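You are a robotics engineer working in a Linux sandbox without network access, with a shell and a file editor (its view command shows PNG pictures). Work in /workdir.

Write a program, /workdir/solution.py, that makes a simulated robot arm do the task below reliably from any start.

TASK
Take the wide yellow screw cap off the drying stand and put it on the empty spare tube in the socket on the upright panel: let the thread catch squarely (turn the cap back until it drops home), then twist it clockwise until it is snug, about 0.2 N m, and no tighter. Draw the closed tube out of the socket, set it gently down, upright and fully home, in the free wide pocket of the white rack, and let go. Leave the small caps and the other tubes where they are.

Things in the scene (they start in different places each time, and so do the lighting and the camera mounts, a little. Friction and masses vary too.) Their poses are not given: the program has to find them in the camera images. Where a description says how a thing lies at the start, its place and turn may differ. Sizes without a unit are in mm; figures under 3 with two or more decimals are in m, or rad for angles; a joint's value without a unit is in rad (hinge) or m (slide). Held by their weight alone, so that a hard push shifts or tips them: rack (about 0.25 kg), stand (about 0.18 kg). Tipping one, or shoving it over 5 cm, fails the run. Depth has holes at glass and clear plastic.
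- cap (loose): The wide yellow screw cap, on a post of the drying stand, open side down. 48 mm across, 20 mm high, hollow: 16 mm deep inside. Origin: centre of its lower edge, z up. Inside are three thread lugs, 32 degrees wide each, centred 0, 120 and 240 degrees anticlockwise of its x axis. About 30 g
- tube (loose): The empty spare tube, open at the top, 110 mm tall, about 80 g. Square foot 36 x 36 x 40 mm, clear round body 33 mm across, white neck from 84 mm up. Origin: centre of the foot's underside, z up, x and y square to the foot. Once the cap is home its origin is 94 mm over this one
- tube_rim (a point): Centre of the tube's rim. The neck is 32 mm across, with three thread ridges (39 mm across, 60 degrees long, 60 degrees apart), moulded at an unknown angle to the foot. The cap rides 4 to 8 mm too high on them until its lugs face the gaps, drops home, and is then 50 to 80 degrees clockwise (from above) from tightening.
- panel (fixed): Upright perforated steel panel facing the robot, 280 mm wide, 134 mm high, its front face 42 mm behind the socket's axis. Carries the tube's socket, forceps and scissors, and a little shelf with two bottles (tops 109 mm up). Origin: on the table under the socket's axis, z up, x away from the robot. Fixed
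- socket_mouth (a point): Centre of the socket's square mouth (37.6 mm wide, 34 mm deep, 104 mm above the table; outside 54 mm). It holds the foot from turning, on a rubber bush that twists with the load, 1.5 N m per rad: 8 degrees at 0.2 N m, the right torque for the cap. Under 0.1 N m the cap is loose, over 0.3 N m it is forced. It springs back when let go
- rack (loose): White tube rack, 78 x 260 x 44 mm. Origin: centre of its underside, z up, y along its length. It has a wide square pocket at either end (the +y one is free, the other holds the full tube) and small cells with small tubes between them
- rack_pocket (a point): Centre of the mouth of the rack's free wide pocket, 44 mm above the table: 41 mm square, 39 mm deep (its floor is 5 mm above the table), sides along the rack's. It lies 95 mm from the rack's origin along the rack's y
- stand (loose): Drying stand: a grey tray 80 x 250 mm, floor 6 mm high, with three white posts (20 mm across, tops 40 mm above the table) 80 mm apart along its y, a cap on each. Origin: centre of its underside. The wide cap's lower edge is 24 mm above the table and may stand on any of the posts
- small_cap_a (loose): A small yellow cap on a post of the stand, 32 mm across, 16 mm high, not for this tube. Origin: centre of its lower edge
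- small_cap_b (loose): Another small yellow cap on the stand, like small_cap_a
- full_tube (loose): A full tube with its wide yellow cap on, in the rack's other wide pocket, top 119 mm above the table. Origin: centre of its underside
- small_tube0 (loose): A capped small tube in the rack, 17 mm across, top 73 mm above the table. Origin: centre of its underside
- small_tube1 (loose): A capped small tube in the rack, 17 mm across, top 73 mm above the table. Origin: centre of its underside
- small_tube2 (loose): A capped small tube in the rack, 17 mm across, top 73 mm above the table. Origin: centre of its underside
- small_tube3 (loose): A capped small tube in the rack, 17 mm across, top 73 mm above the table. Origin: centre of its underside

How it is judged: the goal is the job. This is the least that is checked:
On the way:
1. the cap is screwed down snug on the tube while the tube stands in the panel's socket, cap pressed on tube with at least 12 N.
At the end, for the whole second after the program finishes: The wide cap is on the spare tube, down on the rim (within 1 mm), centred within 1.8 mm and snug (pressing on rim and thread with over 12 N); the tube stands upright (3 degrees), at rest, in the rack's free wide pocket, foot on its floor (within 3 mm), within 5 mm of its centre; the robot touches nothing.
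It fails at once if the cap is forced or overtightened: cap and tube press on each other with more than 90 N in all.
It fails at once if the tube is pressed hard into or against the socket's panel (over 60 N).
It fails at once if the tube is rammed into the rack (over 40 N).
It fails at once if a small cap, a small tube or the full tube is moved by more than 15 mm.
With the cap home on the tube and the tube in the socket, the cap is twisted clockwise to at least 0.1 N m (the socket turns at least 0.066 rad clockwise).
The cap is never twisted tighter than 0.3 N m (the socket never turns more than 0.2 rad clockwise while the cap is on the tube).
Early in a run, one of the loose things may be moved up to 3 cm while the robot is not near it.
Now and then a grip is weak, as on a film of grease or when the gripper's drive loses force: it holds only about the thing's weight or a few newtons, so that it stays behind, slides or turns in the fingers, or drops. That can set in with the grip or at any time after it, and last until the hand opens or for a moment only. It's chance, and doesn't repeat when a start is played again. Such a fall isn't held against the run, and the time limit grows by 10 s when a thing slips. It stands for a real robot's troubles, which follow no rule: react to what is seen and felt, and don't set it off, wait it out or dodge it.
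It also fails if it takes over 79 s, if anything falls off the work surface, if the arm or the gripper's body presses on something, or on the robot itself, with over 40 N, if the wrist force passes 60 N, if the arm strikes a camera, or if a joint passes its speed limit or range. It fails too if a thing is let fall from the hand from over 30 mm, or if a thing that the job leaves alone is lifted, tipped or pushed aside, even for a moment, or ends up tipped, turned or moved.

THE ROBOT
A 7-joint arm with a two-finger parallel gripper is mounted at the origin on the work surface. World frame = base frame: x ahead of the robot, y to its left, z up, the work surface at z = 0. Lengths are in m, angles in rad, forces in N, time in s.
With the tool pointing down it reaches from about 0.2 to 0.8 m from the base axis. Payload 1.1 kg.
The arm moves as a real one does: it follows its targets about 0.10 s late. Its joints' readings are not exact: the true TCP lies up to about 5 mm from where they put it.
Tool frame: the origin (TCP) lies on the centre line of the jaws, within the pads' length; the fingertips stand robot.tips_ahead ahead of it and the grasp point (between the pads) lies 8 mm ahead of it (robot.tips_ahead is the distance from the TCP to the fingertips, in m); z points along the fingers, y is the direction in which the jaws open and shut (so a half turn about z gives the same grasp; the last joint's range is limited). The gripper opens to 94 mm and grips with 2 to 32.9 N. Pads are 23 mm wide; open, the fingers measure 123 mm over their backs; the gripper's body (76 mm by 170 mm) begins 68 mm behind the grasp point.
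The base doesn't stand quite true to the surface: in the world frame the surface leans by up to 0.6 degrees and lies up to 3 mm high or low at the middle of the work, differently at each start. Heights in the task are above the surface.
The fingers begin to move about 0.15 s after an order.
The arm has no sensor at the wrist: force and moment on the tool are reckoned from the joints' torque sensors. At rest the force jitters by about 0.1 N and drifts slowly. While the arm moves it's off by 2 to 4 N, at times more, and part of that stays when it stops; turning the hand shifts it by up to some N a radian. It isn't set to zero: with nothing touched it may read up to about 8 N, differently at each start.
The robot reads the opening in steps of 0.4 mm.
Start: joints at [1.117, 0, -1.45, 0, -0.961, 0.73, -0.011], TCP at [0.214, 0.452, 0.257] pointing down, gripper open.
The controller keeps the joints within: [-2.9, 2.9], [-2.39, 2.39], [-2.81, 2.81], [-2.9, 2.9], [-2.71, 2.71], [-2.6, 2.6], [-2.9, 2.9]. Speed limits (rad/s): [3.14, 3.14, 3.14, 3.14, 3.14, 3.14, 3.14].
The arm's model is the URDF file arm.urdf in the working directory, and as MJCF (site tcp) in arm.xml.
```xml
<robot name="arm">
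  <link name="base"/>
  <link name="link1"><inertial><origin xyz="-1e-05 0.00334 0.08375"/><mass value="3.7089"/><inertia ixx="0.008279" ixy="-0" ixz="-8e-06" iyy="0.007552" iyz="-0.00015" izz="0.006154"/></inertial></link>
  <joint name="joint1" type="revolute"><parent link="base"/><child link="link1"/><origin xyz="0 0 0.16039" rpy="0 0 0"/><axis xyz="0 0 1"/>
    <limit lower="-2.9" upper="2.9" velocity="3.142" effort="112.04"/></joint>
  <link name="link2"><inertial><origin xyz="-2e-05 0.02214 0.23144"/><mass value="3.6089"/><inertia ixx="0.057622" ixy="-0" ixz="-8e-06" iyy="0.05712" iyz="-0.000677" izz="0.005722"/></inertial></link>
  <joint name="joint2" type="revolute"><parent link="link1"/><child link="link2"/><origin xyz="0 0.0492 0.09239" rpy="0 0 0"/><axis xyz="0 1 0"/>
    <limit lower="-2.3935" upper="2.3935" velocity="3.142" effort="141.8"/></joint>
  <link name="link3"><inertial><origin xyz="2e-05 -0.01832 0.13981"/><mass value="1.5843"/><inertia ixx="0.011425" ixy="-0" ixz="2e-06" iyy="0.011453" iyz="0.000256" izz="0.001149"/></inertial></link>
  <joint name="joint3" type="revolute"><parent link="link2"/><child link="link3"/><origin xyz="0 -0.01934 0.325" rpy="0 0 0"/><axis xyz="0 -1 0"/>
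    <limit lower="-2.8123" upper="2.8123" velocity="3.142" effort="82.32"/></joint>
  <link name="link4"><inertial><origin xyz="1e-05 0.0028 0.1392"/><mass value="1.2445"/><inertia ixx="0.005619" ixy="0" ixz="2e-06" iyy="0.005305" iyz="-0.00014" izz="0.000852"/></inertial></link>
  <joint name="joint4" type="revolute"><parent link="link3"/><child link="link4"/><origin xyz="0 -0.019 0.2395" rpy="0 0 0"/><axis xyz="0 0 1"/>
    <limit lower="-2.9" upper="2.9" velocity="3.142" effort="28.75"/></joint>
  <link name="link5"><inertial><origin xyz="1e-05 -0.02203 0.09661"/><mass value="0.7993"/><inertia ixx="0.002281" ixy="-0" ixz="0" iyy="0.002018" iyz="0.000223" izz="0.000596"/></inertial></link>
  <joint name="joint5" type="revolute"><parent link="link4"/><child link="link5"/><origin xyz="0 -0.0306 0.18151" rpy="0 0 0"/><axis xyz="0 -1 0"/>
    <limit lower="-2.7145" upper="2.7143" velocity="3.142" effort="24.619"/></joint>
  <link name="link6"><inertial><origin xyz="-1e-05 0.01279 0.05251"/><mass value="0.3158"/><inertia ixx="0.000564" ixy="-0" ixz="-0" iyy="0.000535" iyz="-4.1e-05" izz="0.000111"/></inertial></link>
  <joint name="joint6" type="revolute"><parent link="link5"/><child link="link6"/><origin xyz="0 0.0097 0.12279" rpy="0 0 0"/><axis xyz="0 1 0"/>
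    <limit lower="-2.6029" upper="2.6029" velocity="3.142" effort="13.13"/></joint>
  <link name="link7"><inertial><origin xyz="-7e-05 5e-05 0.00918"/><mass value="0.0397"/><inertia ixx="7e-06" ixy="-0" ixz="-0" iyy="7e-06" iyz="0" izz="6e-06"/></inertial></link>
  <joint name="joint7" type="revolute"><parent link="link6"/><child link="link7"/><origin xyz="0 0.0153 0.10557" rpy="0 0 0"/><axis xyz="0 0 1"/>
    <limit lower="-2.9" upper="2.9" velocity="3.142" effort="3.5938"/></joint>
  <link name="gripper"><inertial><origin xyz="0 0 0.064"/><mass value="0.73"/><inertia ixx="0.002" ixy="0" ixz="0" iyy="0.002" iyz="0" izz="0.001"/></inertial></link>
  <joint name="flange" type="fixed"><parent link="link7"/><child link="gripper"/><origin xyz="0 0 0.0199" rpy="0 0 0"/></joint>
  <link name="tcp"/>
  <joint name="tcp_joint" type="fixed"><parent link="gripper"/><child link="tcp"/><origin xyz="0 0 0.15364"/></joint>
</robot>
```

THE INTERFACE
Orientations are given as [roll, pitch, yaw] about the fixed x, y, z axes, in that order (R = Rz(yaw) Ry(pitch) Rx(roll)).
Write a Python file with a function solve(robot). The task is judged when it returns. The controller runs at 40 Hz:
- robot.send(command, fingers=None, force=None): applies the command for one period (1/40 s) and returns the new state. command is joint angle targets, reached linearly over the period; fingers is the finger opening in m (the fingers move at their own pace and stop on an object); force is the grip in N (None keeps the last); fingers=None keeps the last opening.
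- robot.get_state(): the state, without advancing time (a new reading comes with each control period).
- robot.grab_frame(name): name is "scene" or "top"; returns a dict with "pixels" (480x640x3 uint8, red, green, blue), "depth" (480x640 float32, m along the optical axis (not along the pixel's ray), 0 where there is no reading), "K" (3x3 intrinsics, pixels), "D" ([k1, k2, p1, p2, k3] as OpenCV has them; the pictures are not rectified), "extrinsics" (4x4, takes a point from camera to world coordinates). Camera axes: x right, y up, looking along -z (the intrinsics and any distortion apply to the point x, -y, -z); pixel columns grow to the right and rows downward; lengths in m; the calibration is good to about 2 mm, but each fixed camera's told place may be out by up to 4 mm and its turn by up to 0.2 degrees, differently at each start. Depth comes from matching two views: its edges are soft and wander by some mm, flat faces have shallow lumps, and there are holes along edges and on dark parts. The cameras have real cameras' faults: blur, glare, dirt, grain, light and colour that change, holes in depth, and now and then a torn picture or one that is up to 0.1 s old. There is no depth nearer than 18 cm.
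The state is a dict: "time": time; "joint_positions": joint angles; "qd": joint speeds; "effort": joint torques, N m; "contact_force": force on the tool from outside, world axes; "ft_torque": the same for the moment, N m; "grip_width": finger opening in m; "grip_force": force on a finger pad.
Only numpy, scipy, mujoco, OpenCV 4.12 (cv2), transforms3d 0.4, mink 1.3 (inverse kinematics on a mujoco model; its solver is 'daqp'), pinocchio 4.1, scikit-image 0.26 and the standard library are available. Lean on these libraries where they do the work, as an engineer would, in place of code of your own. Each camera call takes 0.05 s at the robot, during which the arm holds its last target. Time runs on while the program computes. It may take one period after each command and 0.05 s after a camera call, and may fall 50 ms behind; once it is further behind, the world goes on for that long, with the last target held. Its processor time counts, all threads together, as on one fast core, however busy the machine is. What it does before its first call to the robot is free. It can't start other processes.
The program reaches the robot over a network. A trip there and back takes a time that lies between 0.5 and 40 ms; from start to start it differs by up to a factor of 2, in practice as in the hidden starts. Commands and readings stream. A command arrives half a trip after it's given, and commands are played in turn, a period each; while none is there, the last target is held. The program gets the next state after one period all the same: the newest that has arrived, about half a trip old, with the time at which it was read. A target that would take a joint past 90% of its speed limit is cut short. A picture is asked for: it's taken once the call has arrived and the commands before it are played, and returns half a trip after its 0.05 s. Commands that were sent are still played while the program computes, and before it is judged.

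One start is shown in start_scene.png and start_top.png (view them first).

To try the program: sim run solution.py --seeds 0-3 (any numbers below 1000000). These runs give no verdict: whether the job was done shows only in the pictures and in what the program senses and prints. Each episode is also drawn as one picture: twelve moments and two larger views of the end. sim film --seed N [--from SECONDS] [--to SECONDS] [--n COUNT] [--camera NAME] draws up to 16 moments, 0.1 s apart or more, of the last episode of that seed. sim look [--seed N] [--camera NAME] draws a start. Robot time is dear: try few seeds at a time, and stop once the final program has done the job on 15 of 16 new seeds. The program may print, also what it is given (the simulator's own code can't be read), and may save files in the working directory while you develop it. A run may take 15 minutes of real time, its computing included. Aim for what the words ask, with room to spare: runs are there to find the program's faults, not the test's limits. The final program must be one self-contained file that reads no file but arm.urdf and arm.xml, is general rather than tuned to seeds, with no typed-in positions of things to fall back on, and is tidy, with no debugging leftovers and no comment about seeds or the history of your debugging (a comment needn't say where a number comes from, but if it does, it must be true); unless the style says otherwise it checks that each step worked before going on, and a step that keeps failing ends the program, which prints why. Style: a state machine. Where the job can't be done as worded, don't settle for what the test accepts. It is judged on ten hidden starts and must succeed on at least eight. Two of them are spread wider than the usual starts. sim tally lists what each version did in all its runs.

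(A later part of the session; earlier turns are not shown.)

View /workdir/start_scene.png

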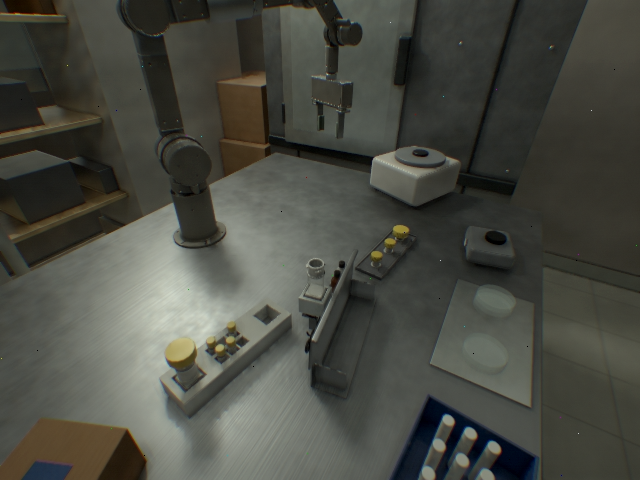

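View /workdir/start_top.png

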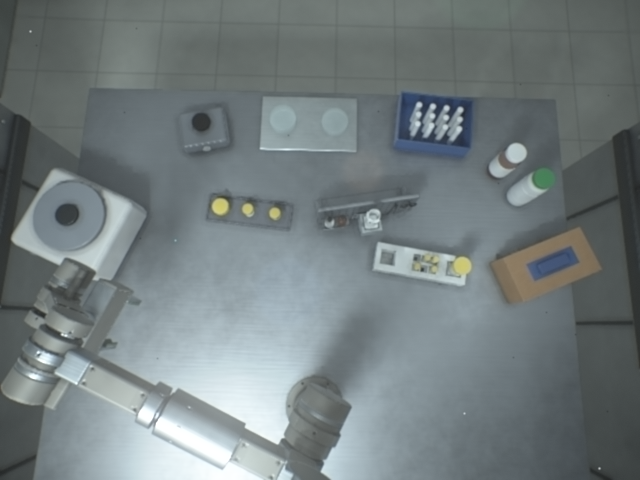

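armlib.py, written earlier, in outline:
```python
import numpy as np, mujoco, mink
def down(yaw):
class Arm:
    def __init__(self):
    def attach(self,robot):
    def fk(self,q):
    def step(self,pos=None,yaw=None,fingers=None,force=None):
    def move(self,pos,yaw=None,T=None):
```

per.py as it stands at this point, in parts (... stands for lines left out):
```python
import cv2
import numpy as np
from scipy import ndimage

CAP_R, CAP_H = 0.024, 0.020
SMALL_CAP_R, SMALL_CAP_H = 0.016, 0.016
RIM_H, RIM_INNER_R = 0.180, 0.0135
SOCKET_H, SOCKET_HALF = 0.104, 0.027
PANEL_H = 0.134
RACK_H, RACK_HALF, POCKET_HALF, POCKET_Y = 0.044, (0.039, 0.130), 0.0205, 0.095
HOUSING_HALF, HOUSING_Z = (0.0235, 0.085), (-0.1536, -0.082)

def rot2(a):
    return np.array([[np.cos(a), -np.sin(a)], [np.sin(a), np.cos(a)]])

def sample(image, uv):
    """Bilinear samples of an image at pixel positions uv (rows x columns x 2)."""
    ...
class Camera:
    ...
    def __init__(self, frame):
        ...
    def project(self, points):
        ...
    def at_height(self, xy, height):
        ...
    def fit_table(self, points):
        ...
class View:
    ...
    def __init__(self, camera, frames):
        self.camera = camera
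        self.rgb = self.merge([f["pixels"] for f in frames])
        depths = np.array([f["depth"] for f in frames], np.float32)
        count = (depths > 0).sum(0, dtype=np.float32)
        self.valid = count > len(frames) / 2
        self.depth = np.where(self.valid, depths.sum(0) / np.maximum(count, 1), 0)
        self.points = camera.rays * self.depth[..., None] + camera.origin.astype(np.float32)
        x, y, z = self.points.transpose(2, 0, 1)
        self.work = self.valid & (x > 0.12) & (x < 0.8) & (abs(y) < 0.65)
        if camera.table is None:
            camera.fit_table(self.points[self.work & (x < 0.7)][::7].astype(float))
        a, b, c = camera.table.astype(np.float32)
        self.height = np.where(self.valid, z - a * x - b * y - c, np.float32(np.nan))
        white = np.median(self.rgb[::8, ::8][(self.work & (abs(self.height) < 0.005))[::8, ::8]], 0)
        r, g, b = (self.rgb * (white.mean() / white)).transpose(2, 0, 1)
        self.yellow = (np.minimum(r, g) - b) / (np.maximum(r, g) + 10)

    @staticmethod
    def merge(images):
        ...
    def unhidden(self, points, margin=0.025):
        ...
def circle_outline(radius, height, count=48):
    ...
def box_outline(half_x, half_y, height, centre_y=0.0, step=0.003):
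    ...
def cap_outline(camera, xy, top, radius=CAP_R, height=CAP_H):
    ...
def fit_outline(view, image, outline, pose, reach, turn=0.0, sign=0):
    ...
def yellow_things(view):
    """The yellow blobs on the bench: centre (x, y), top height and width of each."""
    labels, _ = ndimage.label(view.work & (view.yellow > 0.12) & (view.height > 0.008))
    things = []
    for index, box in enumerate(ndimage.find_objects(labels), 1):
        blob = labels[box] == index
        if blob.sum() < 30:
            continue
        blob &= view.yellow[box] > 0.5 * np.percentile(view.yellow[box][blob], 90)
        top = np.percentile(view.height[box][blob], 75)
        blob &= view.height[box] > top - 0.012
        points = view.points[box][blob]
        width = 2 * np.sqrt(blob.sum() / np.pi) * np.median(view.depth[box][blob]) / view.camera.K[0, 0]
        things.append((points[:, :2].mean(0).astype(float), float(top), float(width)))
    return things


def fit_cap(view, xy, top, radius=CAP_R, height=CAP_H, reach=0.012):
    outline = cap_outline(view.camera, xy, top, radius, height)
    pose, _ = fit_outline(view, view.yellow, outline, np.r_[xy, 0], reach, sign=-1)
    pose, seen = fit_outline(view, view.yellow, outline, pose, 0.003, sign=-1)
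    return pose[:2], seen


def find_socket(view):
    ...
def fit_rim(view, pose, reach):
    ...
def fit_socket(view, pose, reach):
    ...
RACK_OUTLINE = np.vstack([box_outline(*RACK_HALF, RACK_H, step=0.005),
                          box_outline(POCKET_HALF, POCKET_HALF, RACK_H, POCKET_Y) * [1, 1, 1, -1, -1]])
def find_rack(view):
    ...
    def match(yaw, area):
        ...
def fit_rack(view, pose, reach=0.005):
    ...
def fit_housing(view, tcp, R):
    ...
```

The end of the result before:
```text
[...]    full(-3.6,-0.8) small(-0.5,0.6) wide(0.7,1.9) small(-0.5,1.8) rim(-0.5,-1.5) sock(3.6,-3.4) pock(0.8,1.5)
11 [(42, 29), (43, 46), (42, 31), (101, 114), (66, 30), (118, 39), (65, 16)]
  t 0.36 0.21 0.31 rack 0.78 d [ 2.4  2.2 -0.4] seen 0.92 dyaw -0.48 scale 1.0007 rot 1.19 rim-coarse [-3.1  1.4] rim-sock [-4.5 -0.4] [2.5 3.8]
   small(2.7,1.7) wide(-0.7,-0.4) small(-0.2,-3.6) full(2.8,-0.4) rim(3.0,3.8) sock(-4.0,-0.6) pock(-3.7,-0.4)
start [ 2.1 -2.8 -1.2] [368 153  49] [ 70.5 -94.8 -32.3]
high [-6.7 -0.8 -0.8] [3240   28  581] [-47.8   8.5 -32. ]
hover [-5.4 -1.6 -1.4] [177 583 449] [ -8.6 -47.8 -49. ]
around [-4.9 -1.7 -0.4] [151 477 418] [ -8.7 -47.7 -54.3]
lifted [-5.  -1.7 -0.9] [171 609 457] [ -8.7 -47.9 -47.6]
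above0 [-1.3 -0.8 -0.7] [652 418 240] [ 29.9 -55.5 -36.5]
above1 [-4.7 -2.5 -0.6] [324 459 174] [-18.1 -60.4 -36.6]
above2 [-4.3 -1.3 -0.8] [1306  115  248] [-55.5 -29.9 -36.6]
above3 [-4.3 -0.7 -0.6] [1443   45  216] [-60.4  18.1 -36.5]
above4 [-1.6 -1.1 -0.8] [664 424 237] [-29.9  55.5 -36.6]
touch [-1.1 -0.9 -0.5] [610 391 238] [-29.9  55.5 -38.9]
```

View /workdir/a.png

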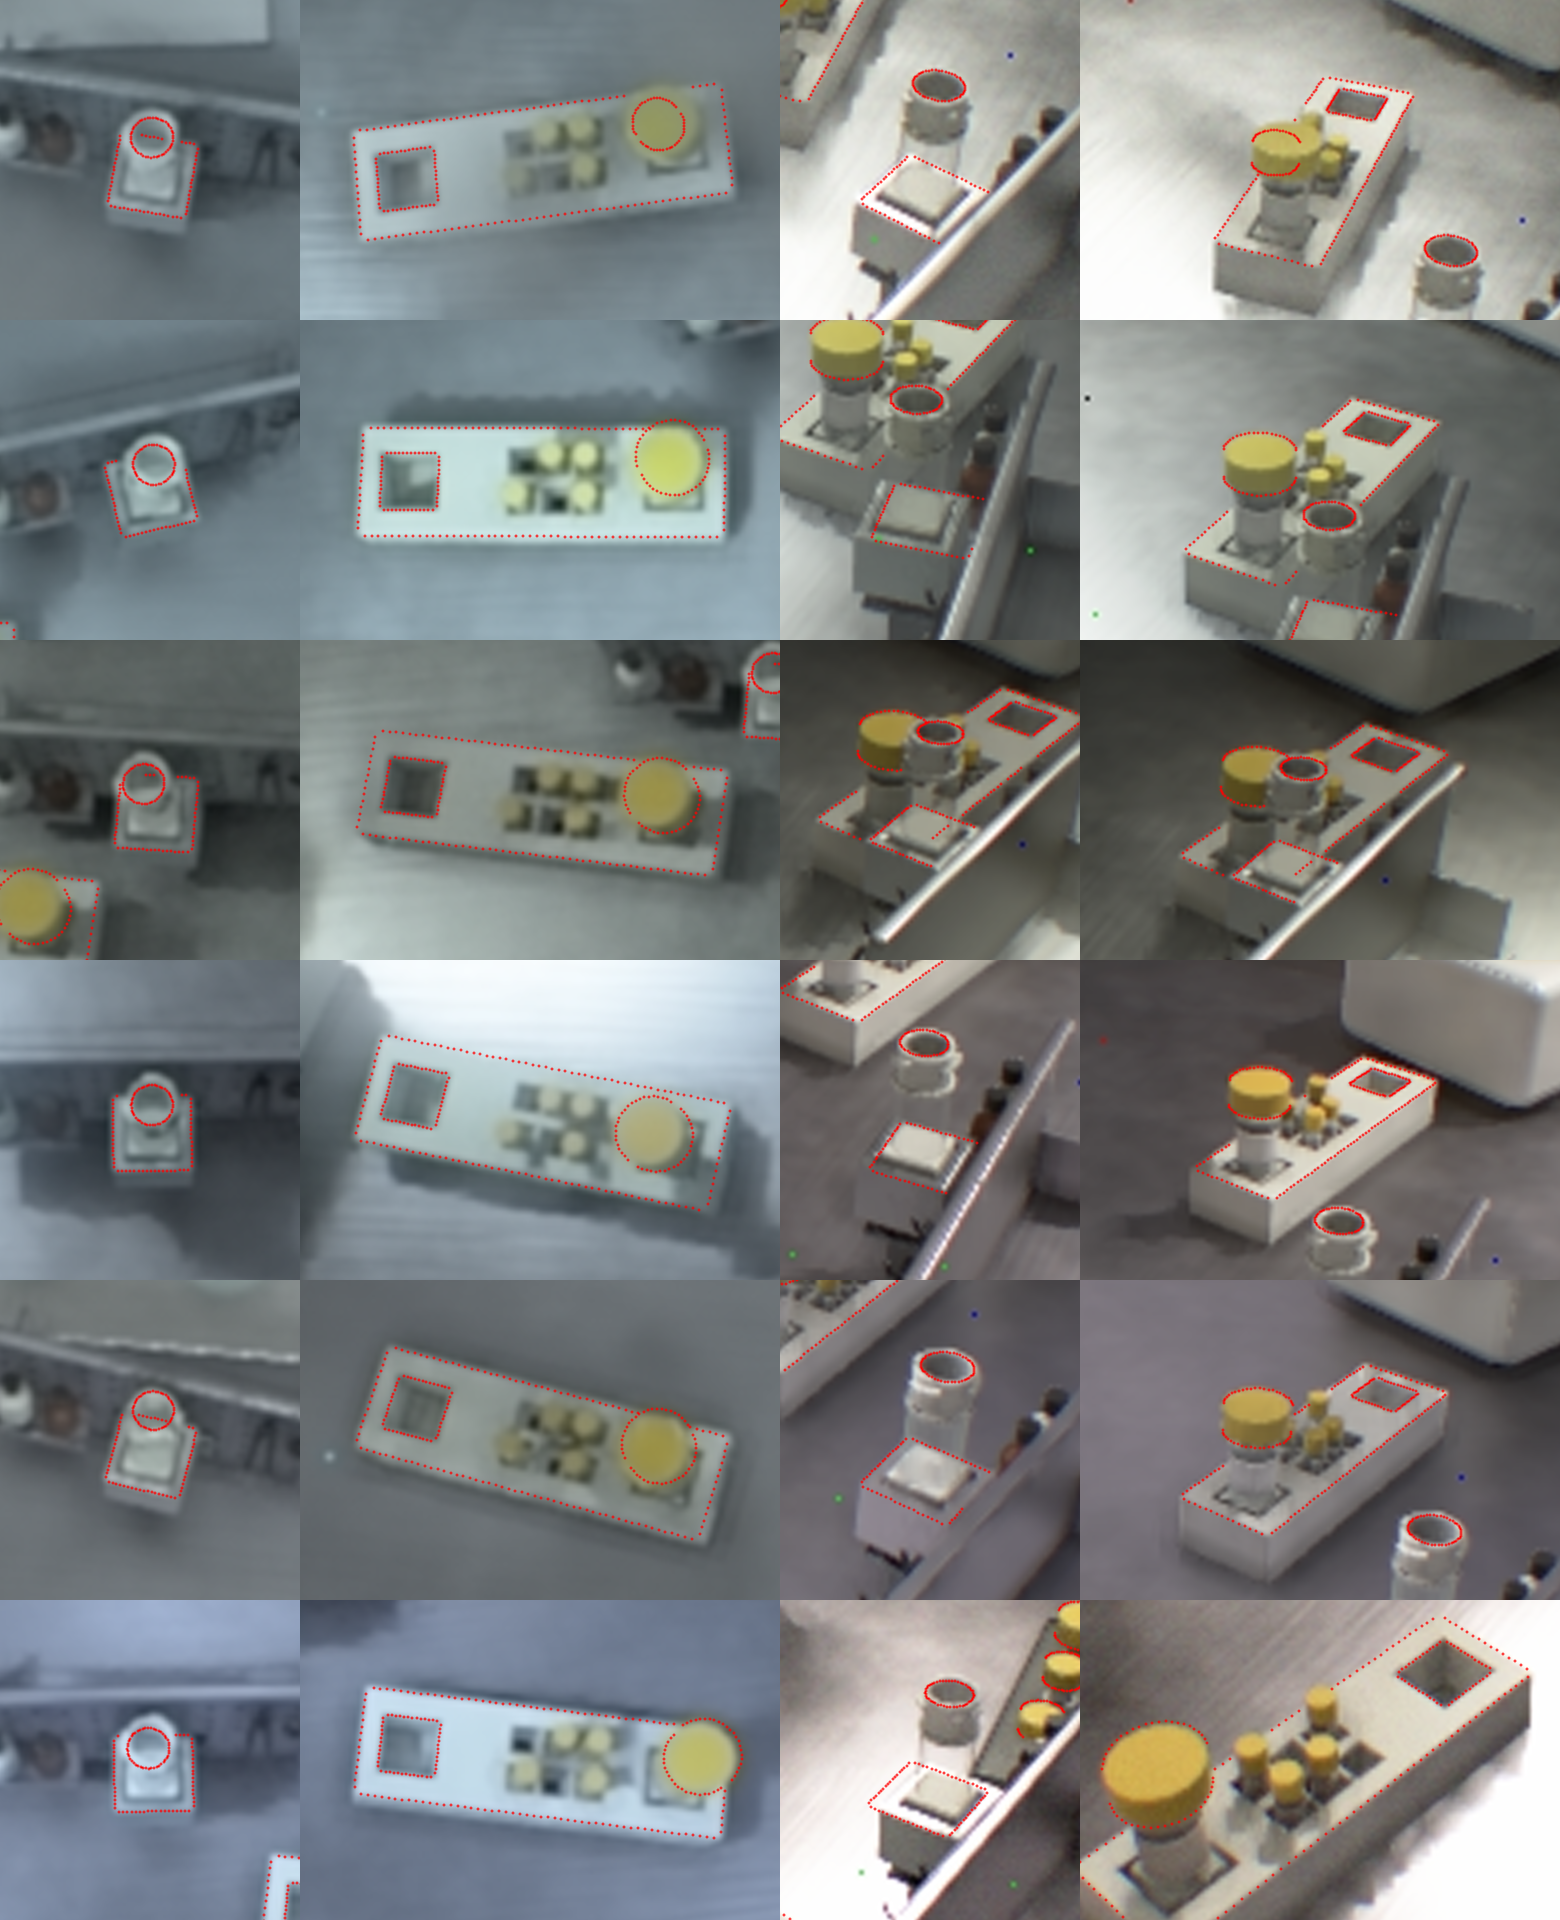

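```bash
cd /workdir; cat > t2.py <<'E'
import pickle,time,per
from per import *
from armlib import *
np.set_printoptions(precision=1,suppress=True,linewidth=200)
arm=Arm();cam=None;A=[];b=[]
for i in range(11):
    tag,st,fr=pickle.load(open(f'data/e1_{i}.pkl','rb'));cam=cam or Camera(fr['scene'][0])
    p,R=arm.fk(st['joint_positions']);d,n=fit_housing(View(cam,fr['scene']),p,R)
    if i>=5:
        side=np.sign((cam.origin-p)@R)
        for a in (0,1):
            if n[a]>100: A.append([*(side[a]*R[:2,a]),a==0,a==1]);b.append(side[a]*R[:,a]@d)
x=np.linalg.lstsq(np.array(A,float),np.array(b),rcond=None)[0];print(x*1e3,(np.array(A,float)@x-b)*1e3)
def ridge(v):
    g=v.rgb[...,1];return g
V=[]
for s in range(12):
    fr=pickle.load(open(f'data/s{s}.pkl','rb'))
    V.append([View(Camera(fr[n][0]),fr[n]) for n in ('top','scene')])
pickle.dump(V,open('/tmp/V.pkl','wb'))
E
python t2.py
cat > t3.py <<'E'
import pickle,time,per
from per import *
np.set_printoptions(precision=1,suppress=True,linewidth=200)
V=pickle.load(open('/tmp/V.pkl','rb'))
def ring(v,xy,reach,r0=.0143,w=.004):
    u=circle_outline(1,0,40)[:,3:];best=np.array(xy)
    g=np.ascontiguousarray(v.rgb[...,1])
    for _ in range(3):
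        a=np.linspace(-reach,reach,13);tr=best+np.stack(np.meshgrid(a,a),-1).reshape(-1,2)
        I=[sample(g,v.camera.project(v.camera.at_height(tr[:,None]+r*u,RIM_H))) for r in (r0-w,r0,r0+w)]
        sq=lambda d:np.sign(d)*np.sqrt(abs(d))
        sc=(sq(I[1]-I[0])+.5*sq(I[1]-I[2])).mean(1);best=tr[sc.argmax()];reach/=4
    return best
for s,(T,S) in enumerate(V):
    th=yellow_things(T);sk=find_socket(T);rk,sc=find_rack(T)
    q=S.work&(abs(S.height-.172)<.012)&(np.linalg.norm(S.points[...,:2]-sk[:2],axis=-1)<.04);c0=S.points[q].mean(0)[:2]
    rT=ring(T,sk[:2],.007);rS=ring(S,c0,.01);so=fit_socket(T,np.r_[rT,sk[2]],.004)[0][:2]
    inner=fit_outline(S,np.ascontiguousarray(S.rgb[...,1]),circle_outline(.0127,RIM_H),np.r_[rS,0],.004,sign=1)[0][:2]
    off=np.r_[rS-so,0]
    A=[so];B=[rS];N=['rim']
    for xy,top,w in th:
        if w>.06 or w<.026 or top>.13: continue
        top=.119 if top>.1 else .044 if top<.05 else None
        if top is None: continue
        r,h=(CAP_R,CAP_H) if w>.037 else (SMALL_CAP_R,SMALL_CAP_H)
        a,_=fit_cap(T,xy,top,r,h,.005);b,seen=fit_cap(S,a+off[:2],top,r,h,.006)
        b=fit_outline(S,S.rgb,cap_outline(S.camera,b,top,r,h),np.r_[b,0],.003)[0][:2]
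        if seen>.8: A.append(a);B.append(b);N.append('full' if top>.1 else 'wide' if w>.037 else 'small')
    a3,_=fit_rack(T,rk);b3,seen=fit_rack(S,a3+off,.006)
    for y in (POCKET_Y,-POCKET_Y):
        pk=lambda p:p[:2]+rot2(p[2])@[0,y];A.append(pk(a3));B.append(pk(b3));N.append('pock' if y>0 else 'end')
    A=np.array(A);B=np.array(B)
    za,zb=A@[1,1j],B@[1,1j];c=np.linalg.lstsq(np.c_[za,np.ones(len(za))],zb,rcond=None)[0];res=zb-c[0]*za-c[1]
    print(s,'scale %.4f rot %.2f'%(abs(c[0]),np.degrees(np.angle(c[0]))),'ringT-sock',(rT-so)*1e3,'ringS-inner',(rS-inner)*1e3,'ringS-depth',(rS-c0)*1e3,'ringT-depth',(rT-sk[:2])*1e3)
    print('     ',' '.join('%s(%.1f,%.1f)'%(n,r.real*1e3,r.imag*1e3) for n,r in zip(N,res)))
E
python t3.py
```

```text
[-2.7 -2.5 -2.   0. ] [ 0.2  0.1 -0.   0.1 -0.1 -0.2 -0.1 -0.2  0.1  0.2 -0.1]
0 scale 0.9968 rot -0.22 ringT-sock [0.1 0.7] ringS-inner [ 0.2 -0.2] ringS-depth [0.1 1. ] ringT-depth [-1.2 -0.6]
      rim(2.3,-1.7) wide(2.3,5.4) full(-0.9,-1.2) small(2.3,2.8) small(-4.8,-4.0) pock(-1.0,-0.4) end(-0.2,-0.9)
1 scale 1.0003 rot 0.07 ringT-sock [-0.3 -0.1] ringS-inner [0. 0.] ringS-depth [-0.4  1.4] ringT-depth [-0.5 -1. ]
      rim(-0.1,-0.7) small(-7.0,-0.2) small(4.1,2.5) wide(5.9,-3.1) full(-4.1,2.8) pock(0.9,-0.7) end(0.3,-0.6)
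2 scale 0.9934 rot 0.18 ringT-sock [0. 0.] ringS-inner [-0.6 -0.1] ringS-depth [-2.8  3.5] ringT-depth [2.  2.8]
      rim(-1.0,-1.5) small(1.8,2.7) wide(2.4,4.1) small(-5.0,-7.6) pock(1.6,1.6) end(0.2,0.7)
3 scale 0.9938 rot 0.44 ringT-sock [ 0.  -0.3] ringS-inner [0. 0.] ringS-depth [-0.3  1.6] ringT-depth [ 1.5 -0.3]
      rim(-2.9,-3.2) full(-1.3,3.0) small(1.5,0.3) small(0.3,0.2) wide(1.0,0.2) pock(0.7,0.4) end(0.7,-0.8)
4 scale 1.0050 rot -0.31 ringT-sock [ 0.7 -0.5] ringS-inner [-0.3  0.1] ringS-depth [-1.3  0.2] ringT-depth [0.5 2.3]
      rim(3.0,0.5) wide(-1.4,0.2) full(-3.6,2.0) small(0.2,-0.2) pock(-0.8,-1.4) end(2.6,-1.1)
5 scale 0.9992 rot 0.49 ringT-sock [-1.3  1.1] ringS-inner [0. 0.] ringS-depth [-1.   2.4] ringT-depth [1.7 0.1]
      rim(0.9,0.6) small(0.2,-1.0) wide(-0.9,0.9) full(-1.9,2.5) pock(1.2,-1.5) end(0.5,-1.5)
6 scale 0.9935 rot 0.40 ringT-sock [-5.2 -0.2] ringS-inner [0. 0.] ringS-depth [-1.1 -0.3] ringT-depth [ 0.9 -2.1]
      rim(-0.8,-1.8) small(-0.8,-1.6) wide(0.5,3.3) full(-2.2,2.2) small(0.0,-0.7) pock(1.8,-0.1) end(1.5,-1.3)
7 scale 0.9949 rot 0.58 ringT-sock [ 0.3 -0. ] ringS-inner [-0.2 -0.2] ringS-depth [0.3 3.3] ringT-depth [1.4 1.5]
      rim(-2.8,-1.4) wide(1.2,-0.9) small(-0.4,0.3) small(2.4,0.9) pock(1.5,1.4) end(-1.8,-0.2)
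8 scale 0.9899 rot 0.34 ringT-sock [ 0.4 -1.7] ringS-inner [-0.6 -0.1] ringS-depth [-2.3 -0.2] ringT-depth [-3.1 -1.5]
      rim(3.4,0.5) full(-4.4,2.0) small(0.0,2.1) small(-0.0,-1.2) wide(-2.2,-2.0) pock(1.8,0.2) end(1.4,-1.7)
9 scale 1.0072 rot 0.25 ringT-sock [0.2 1.4] ringS-inner [ 0.2 -0.4] ringS-depth [-1.1  3.5] ringT-depth [2.6 0.9]
      rim(1.2,-0.9) full(-1.4,2.8) wide(-0.6,4.1) small(0.4,0.0) small(-0.9,-2.7) pock(0.8,-2.3) end(0.5,-1.0)
10 scale 0.9933 rot 0.07 ringT-sock [0.8 0.3] ringS-inner [0. 0.] ringS-depth [-0.6  2.3] ringT-depth [-0.6 -1.2]
      rim(2.5,-3.3) full(-4.4,1.8) small(-0.1,-0.5) wide(0.4,1.7) small(-1.0,1.4) pock(0.5,-0.1) end(2.1,-1.1)
11 scale 1.0028 rot 0.51 ringT-sock [ 0.8 -1.2] ringS-inner [-0.2 -0.1] ringS-depth [-1.3  1.5] ringT-depth [2.4 0.7]
      rim(3.0,-0.5) small(0.5,2.5) wide(-1.7,0.6) small(-0.6,-3.8) full(-3.1,0.9) pock(0.5,-0.0) end(1.4,0.4)
```

```bash
cd /workdir; sed -i 's/HOUSING_Z = (0.0235/HOUSING_Z = (0.0215/' per.py; cat > t4.py <<'E'
import pickle
from per import *
V=pickle.load(open('/tmp/V.pkl','rb'));rows=[]
for s in (0,1,2,6,8,9):
    T,S=V[s];row=[]
    for xy,top,w in sorted(yellow_things(T),key=lambda a:-a[2]):
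        if w>.06 or w<.026 or top>.13: continue
        top=.119 if top>.1 else .044 if top<.05 else None
        if top is None: continue
        r,h=(CAP_R,CAP_H) if w>.037 else (SMALL_CAP_R,SMALL_CAP_H)
        a,_=fit_cap(T,xy,top,r,h,.005);b,seen=fit_cap(S,a,top,r,h,.012)
        for v,p in ((T,a),(S,b)):
            o=cap_outline(v.camera,p,top,r,h);uv=v.camera.project(v.camera.at_height(p+o[:,:2],o[:,2]));c=uv.mean(0).round().astype(int)
            im=cv2.resize(cv2.getRectSubPix(v.rgb[...,::-1].astype(np.uint8),(31,31),tuple(c.tolist())),None,fx=8,fy=8,interpolation=cv2.INTER_CUBIC)
            for q in uv[::2]: cv2.circle(im,tuple(((q-c+15.5)*8).astype(int).tolist()),1,(0,0,255),-1)
            row.append(im)
    rows.append(np.hstack((row+[row[0]*0]*8)[:8]))
cv2.imwrite('a.png',np.vstack(rows))
E
python t4.py
```

View /workdir/a.png

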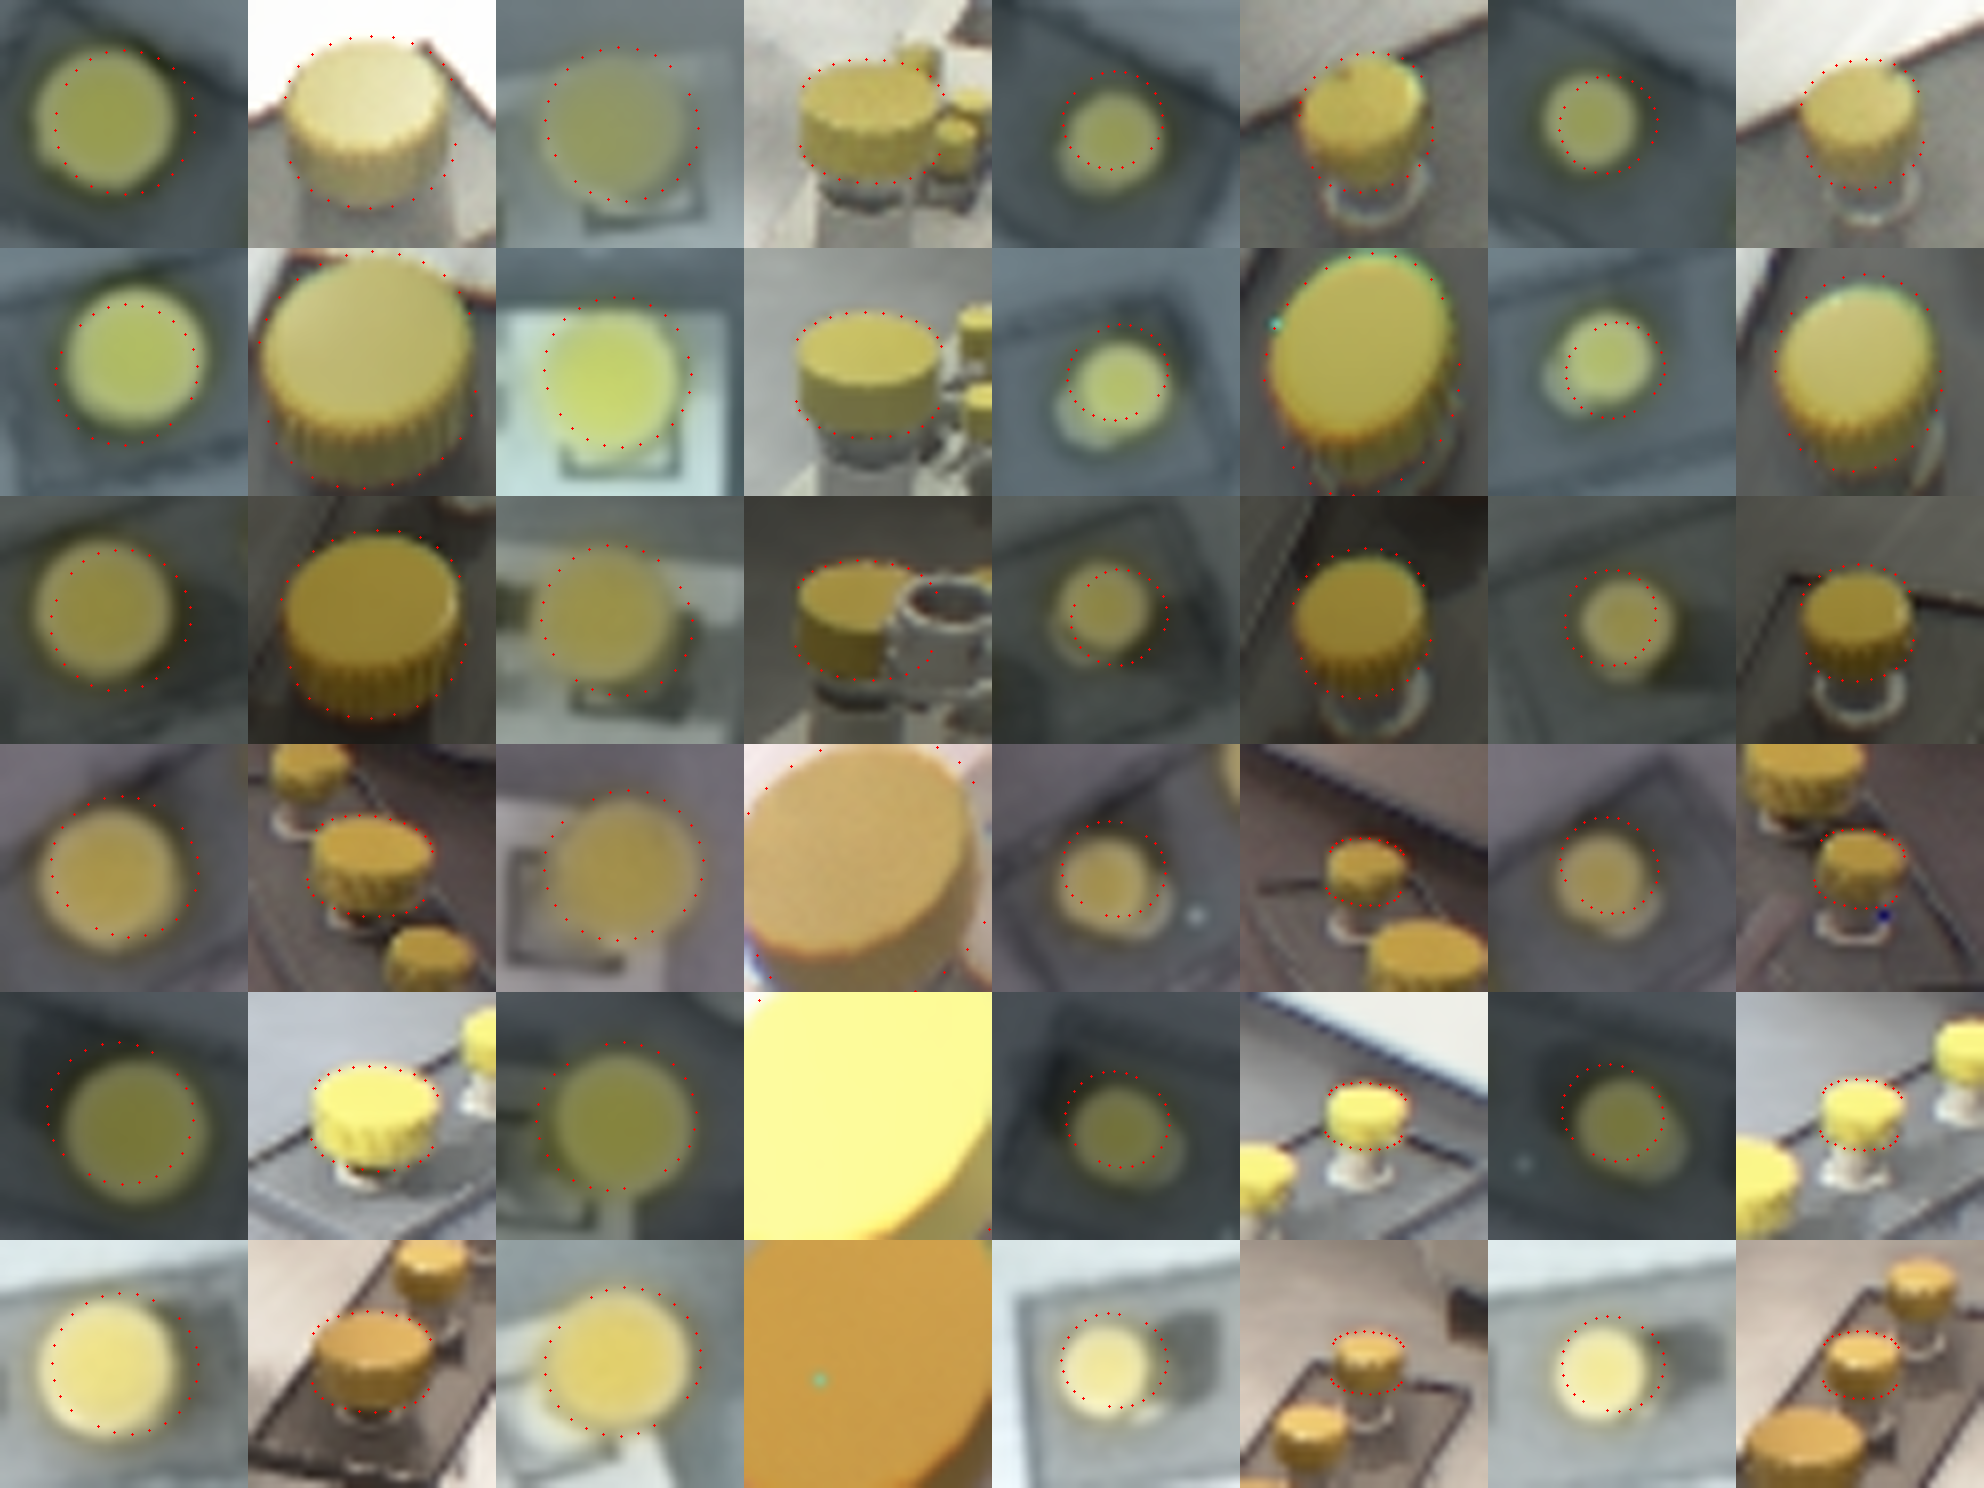

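```bash
cd /workdir; python - <<'E'
s=open('per.py').read()
s=s.replace("""        self.yellow = (np.minimum(r, g) - b) / (np.maximum(r, g) + 10)
""","""        self.yellow = (np.minimum(r, g) - b) / (np.maximum(r, g) + 10)
        self.chroma = (r + g) / 2 - b
""")
s=s.replace("""    pose, _ = fit_outline(view, view.yellow, outline, np.r_[xy, 0], reach, sign=-1)
    pose, seen = fit_outline(view, view.yellow, outline, pose, 0.003, sign=-1)
""","""    pose, seen = fit_outline(view, view.chroma, outline, np.r_[xy, 0], reach, sign=-1)
    if MODE: pose, seen = fit_outline(view, view.rgb, circle_outline(radius - 0.0007, top), pose, 0.003)
""").replace("def fit_cap","MODE=1\ndef fit_cap")
s=s.replace("blob &= view.yellow[box] > 0.5 * np.percentile(view.yellow[box][blob], 90)","blob &= view.chroma[box] > 0.45 * np.percentile(view.chroma[box][blob], 90)")
open('per.py','w').write(s)
E
python t2.py; sed -i '/b=fit_outline(S,S.rgb,cap/d; s/^V=pickle/import sys;per.MODE=int(sys.argv[1]);V=pickle/' t3.py; sed -i "s/print(s,'scale %.4f rot %.2f'%(abs(c\[0\]),np.degrees(np.angle(c\[0\]))).*/print(s,'scale %.4f rot %.2f'%(abs(c[0]),np.degrees(np.angle(c[0]))),end='')/" t3.py; python t3.py 0; python t3.py 1; python t4.py
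```

View /workdir/a.png

```text
[-2.7 -2.5 -0.   0.1] [ 0.2  0.1 -0.   0.1 -0.  -0.2 -0.1 -0.2  0.1  0.2 -0.1]
0 scale 1.0015 rot -0.02      rim(0.9,-0.1) wide(0.1,0.7) full(0.3,-1.5) small(-0.6,0.5) small(-0.1,-0.3) pock(-0.3,0.2) end(-0.3,0.5)
1 scale 0.9999 rot 0.03      rim(0.2,0.2) small(0.4,-0.1) small(0.2,-0.3) wide(-0.5,0.8) full(-1.6,-1.1) pock(0.9,0.3) end(0.5,0.3)
2 scale 0.9993 rot -0.19      rim(-0.8,-1.0) small(0.1,-0.1) wide(0.4,-0.1) small(-0.1,0.6) pock(0.1,0.4) end(0.2,0.2)
3 scale 0.9973 rot 0.09      rim(-0.6,-0.2) full(-3.1,-1.3) small(-0.1,0.5) small(0.5,-0.8) wide(0.2,0.6) pock(0.9,1.0) end(2.1,0.3)
4 scale 0.9989 rot 0.22      rim(0.9,-1.0) wide(-0.2,0.8) full(-1.1,-0.5) small(-0.0,-0.1) pock(-0.5,0.6) end(1.0,0.2)
5 scale 1.0025 rot 0.31      rim(-0.5,1.1) small(1.4,-0.4) wide(-1.0,0.2) full(-0.7,0.6) pock(0.4,-1.0) end(0.4,-0.5)
6 scale 0.9922 rot 0.08      rim(-3.8,-1.2) small(1.0,-0.8) wide(0.3,-0.2) full(2.1,2.2) small(0.4,1.6) pock(-0.3,0.0) end(0.3,-1.5)
7 scale 1.0011 rot -0.40      rim(0.2,0.1) wide(-0.2,-0.0) small(0.5,-0.0) small(-0.6,-0.0) pock(0.2,-0.1) end(-0.1,0.0)
8 scale 0.9964 rot 0.05      rim(-0.1,-1.2) full(-0.4,1.6) small(0.3,1.0) small(-0.2,0.3) wide(-0.2,-0.8) pock(-0.0,-0.1) end(0.6,-0.8)
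9 scale 1.0048 rot 0.20      rim(0.7,1.1) full(-0.9,0.4) wide(-0.0,-0.1) small(-0.5,0.3) small(0.3,-0.6) pock(0.3,-1.0) end(0.2,-0.1)
10 scale 1.0006 rot 0.12      rim(0.8,0.4) full(-1.7,-1.7) small(0.2,-0.2) wide(-0.2,-0.1) small(-0.6,0.5) pock(0.1,0.4) end(1.3,0.7)
11 scale 1.0018 rot 0.01      rim(0.1,-0.8) small(0.3,0.4) wide(-0.0,-0.1) small(-0.0,0.6) full(-0.2,3.2) pock(-1.4,-1.6) end(1.2,-1.7)
0 scale 1.0027 rot 0.03      rim(0.5,0.3) wide(-0.2,-0.6) full(0.5,-1.7) small(-0.2,0.4) small(-0.0,0.4) pock(-0.2,0.4) end(-0.4,0.9)
1 scale 1.0001 rot 0.01      rim(-0.1,0.0) small(-0.2,0.4) small(0.2,-0.3) wide(0.3,-0.2) full(-1.0,-0.0) pock(0.5,0.0) end(0.2,0.1)
2 scale 1.0007 rot -0.03      rim(-1.2,-0.8) small(-0.1,0.2) wide(0.3,-0.2) small(0.6,-0.0) pock(0.4,0.3) end(0.1,0.5)
3 scale 0.9991 rot 0.08      rim(-1.5,-0.0) full(-0.7,0.1) small(0.6,-0.6) small(-0.3,0.2) wide(0.5,-0.1) pock(0.1,0.4) end(1.4,-0.0)
4 scale 0.9997 rot 0.24      rim(0.8,-1.0) wide(0.4,-0.0) full(-1.2,-0.0) small(-0.6,0.7) pock(-0.4,0.3) end(1.1,0.0)
5 scale 1.0011 rot 0.24      rim(-0.9,1.6) small(0.3,-0.6) wide(0.3,0.1) full(-0.1,0.2) pock(0.1,-0.7) end(0.3,-0.5)
6 scale 0.9913 rot -0.02      rim(-3.5,-0.5) small(0.7,-0.4) wide(0.6,0.8) full(0.4,0.9) small(0.3,-0.2) pock(0.2,0.5) end(1.3,-1.2)
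7 scale 1.0027 rot -0.17      rim(-0.6,0.4) wide(-0.0,-0.3) small(0.1,0.2) small(0.5,-0.4) pock(0.6,-0.1) end(-0.5,0.3)
8 scale 0.9938 rot -0.01      rim(-0.6,-0.3) full(0.1,1.1) small(-0.0,0.6) small(-0.1,-0.2) wide(0.6,-0.3) pock(-0.4,0.1) end(0.4,-1.1)
9 scale 1.0042 rot 0.09      rim(-0.2,1.7) full(-0.2,-0.6) wide(-0.1,0.4) small(0.8,0.4) small(-0.3,-1.3) pock(-0.2,-0.8) end(0.2,0.1)
10 scale 1.0011 rot 0.20      rim(0.3,0.4) full(-1.7,-1.2) small(-0.4,-0.1) wide(0.2,-0.1) small(0.2,0.2) pock(0.3,0.3) end(1.1,0.6)
11 scale 1.0015 rot 0.00      rim(0.4,0.2) small(0.0,-0.2) wide(0.0,0.3) small(0.1,0.0) full(-0.8,1.4) pock(-1.1,-0.7) end(1.4,-0.9)
```

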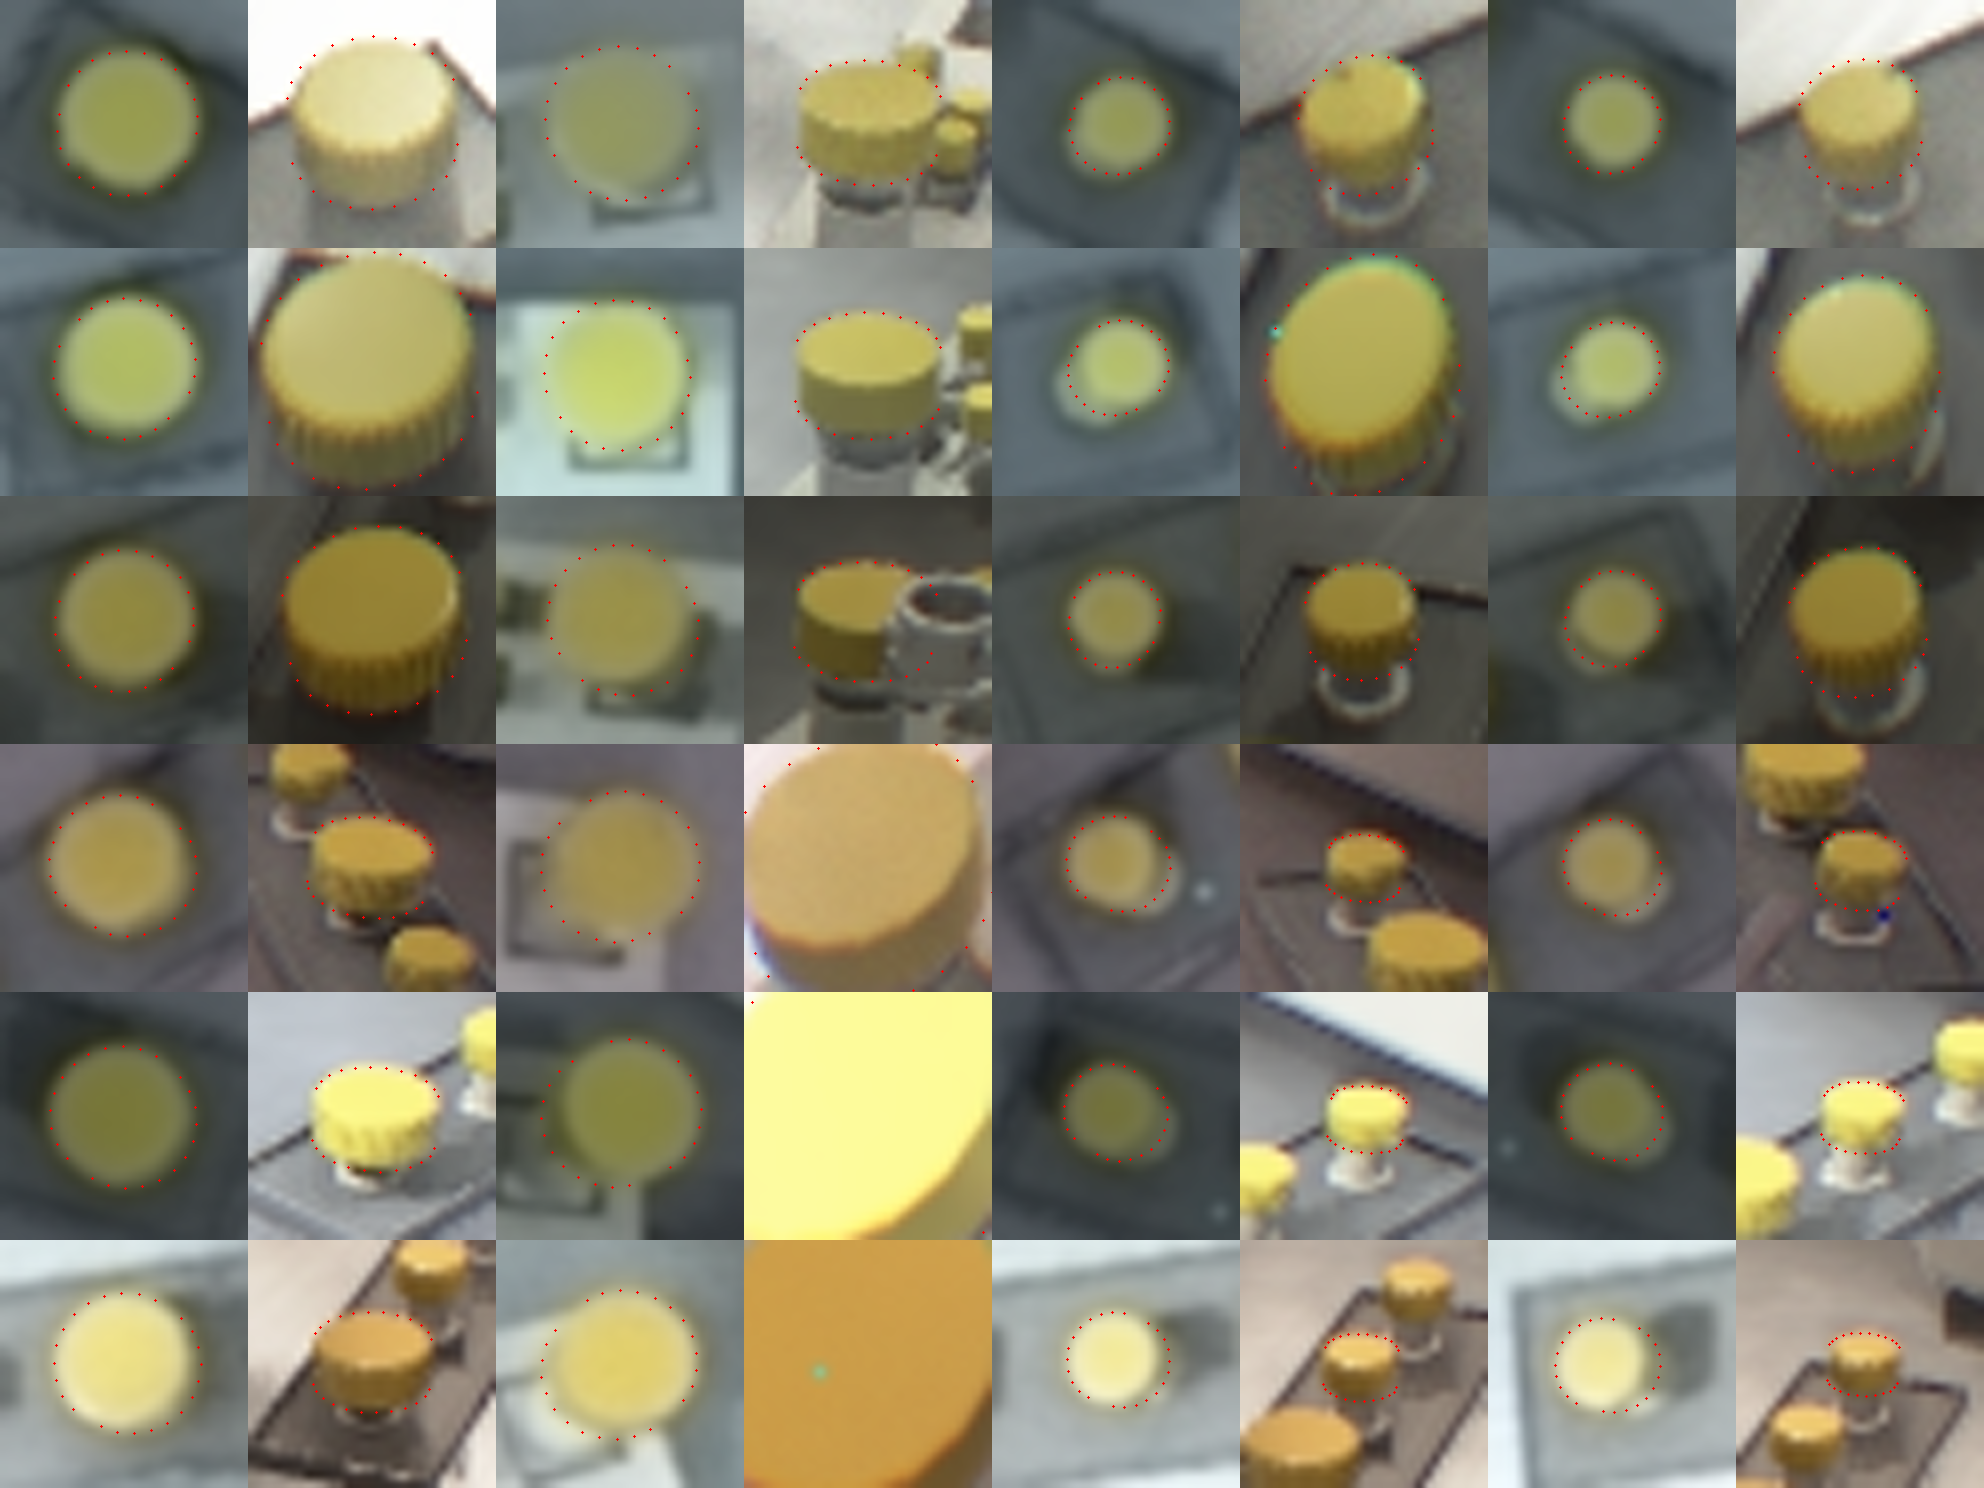

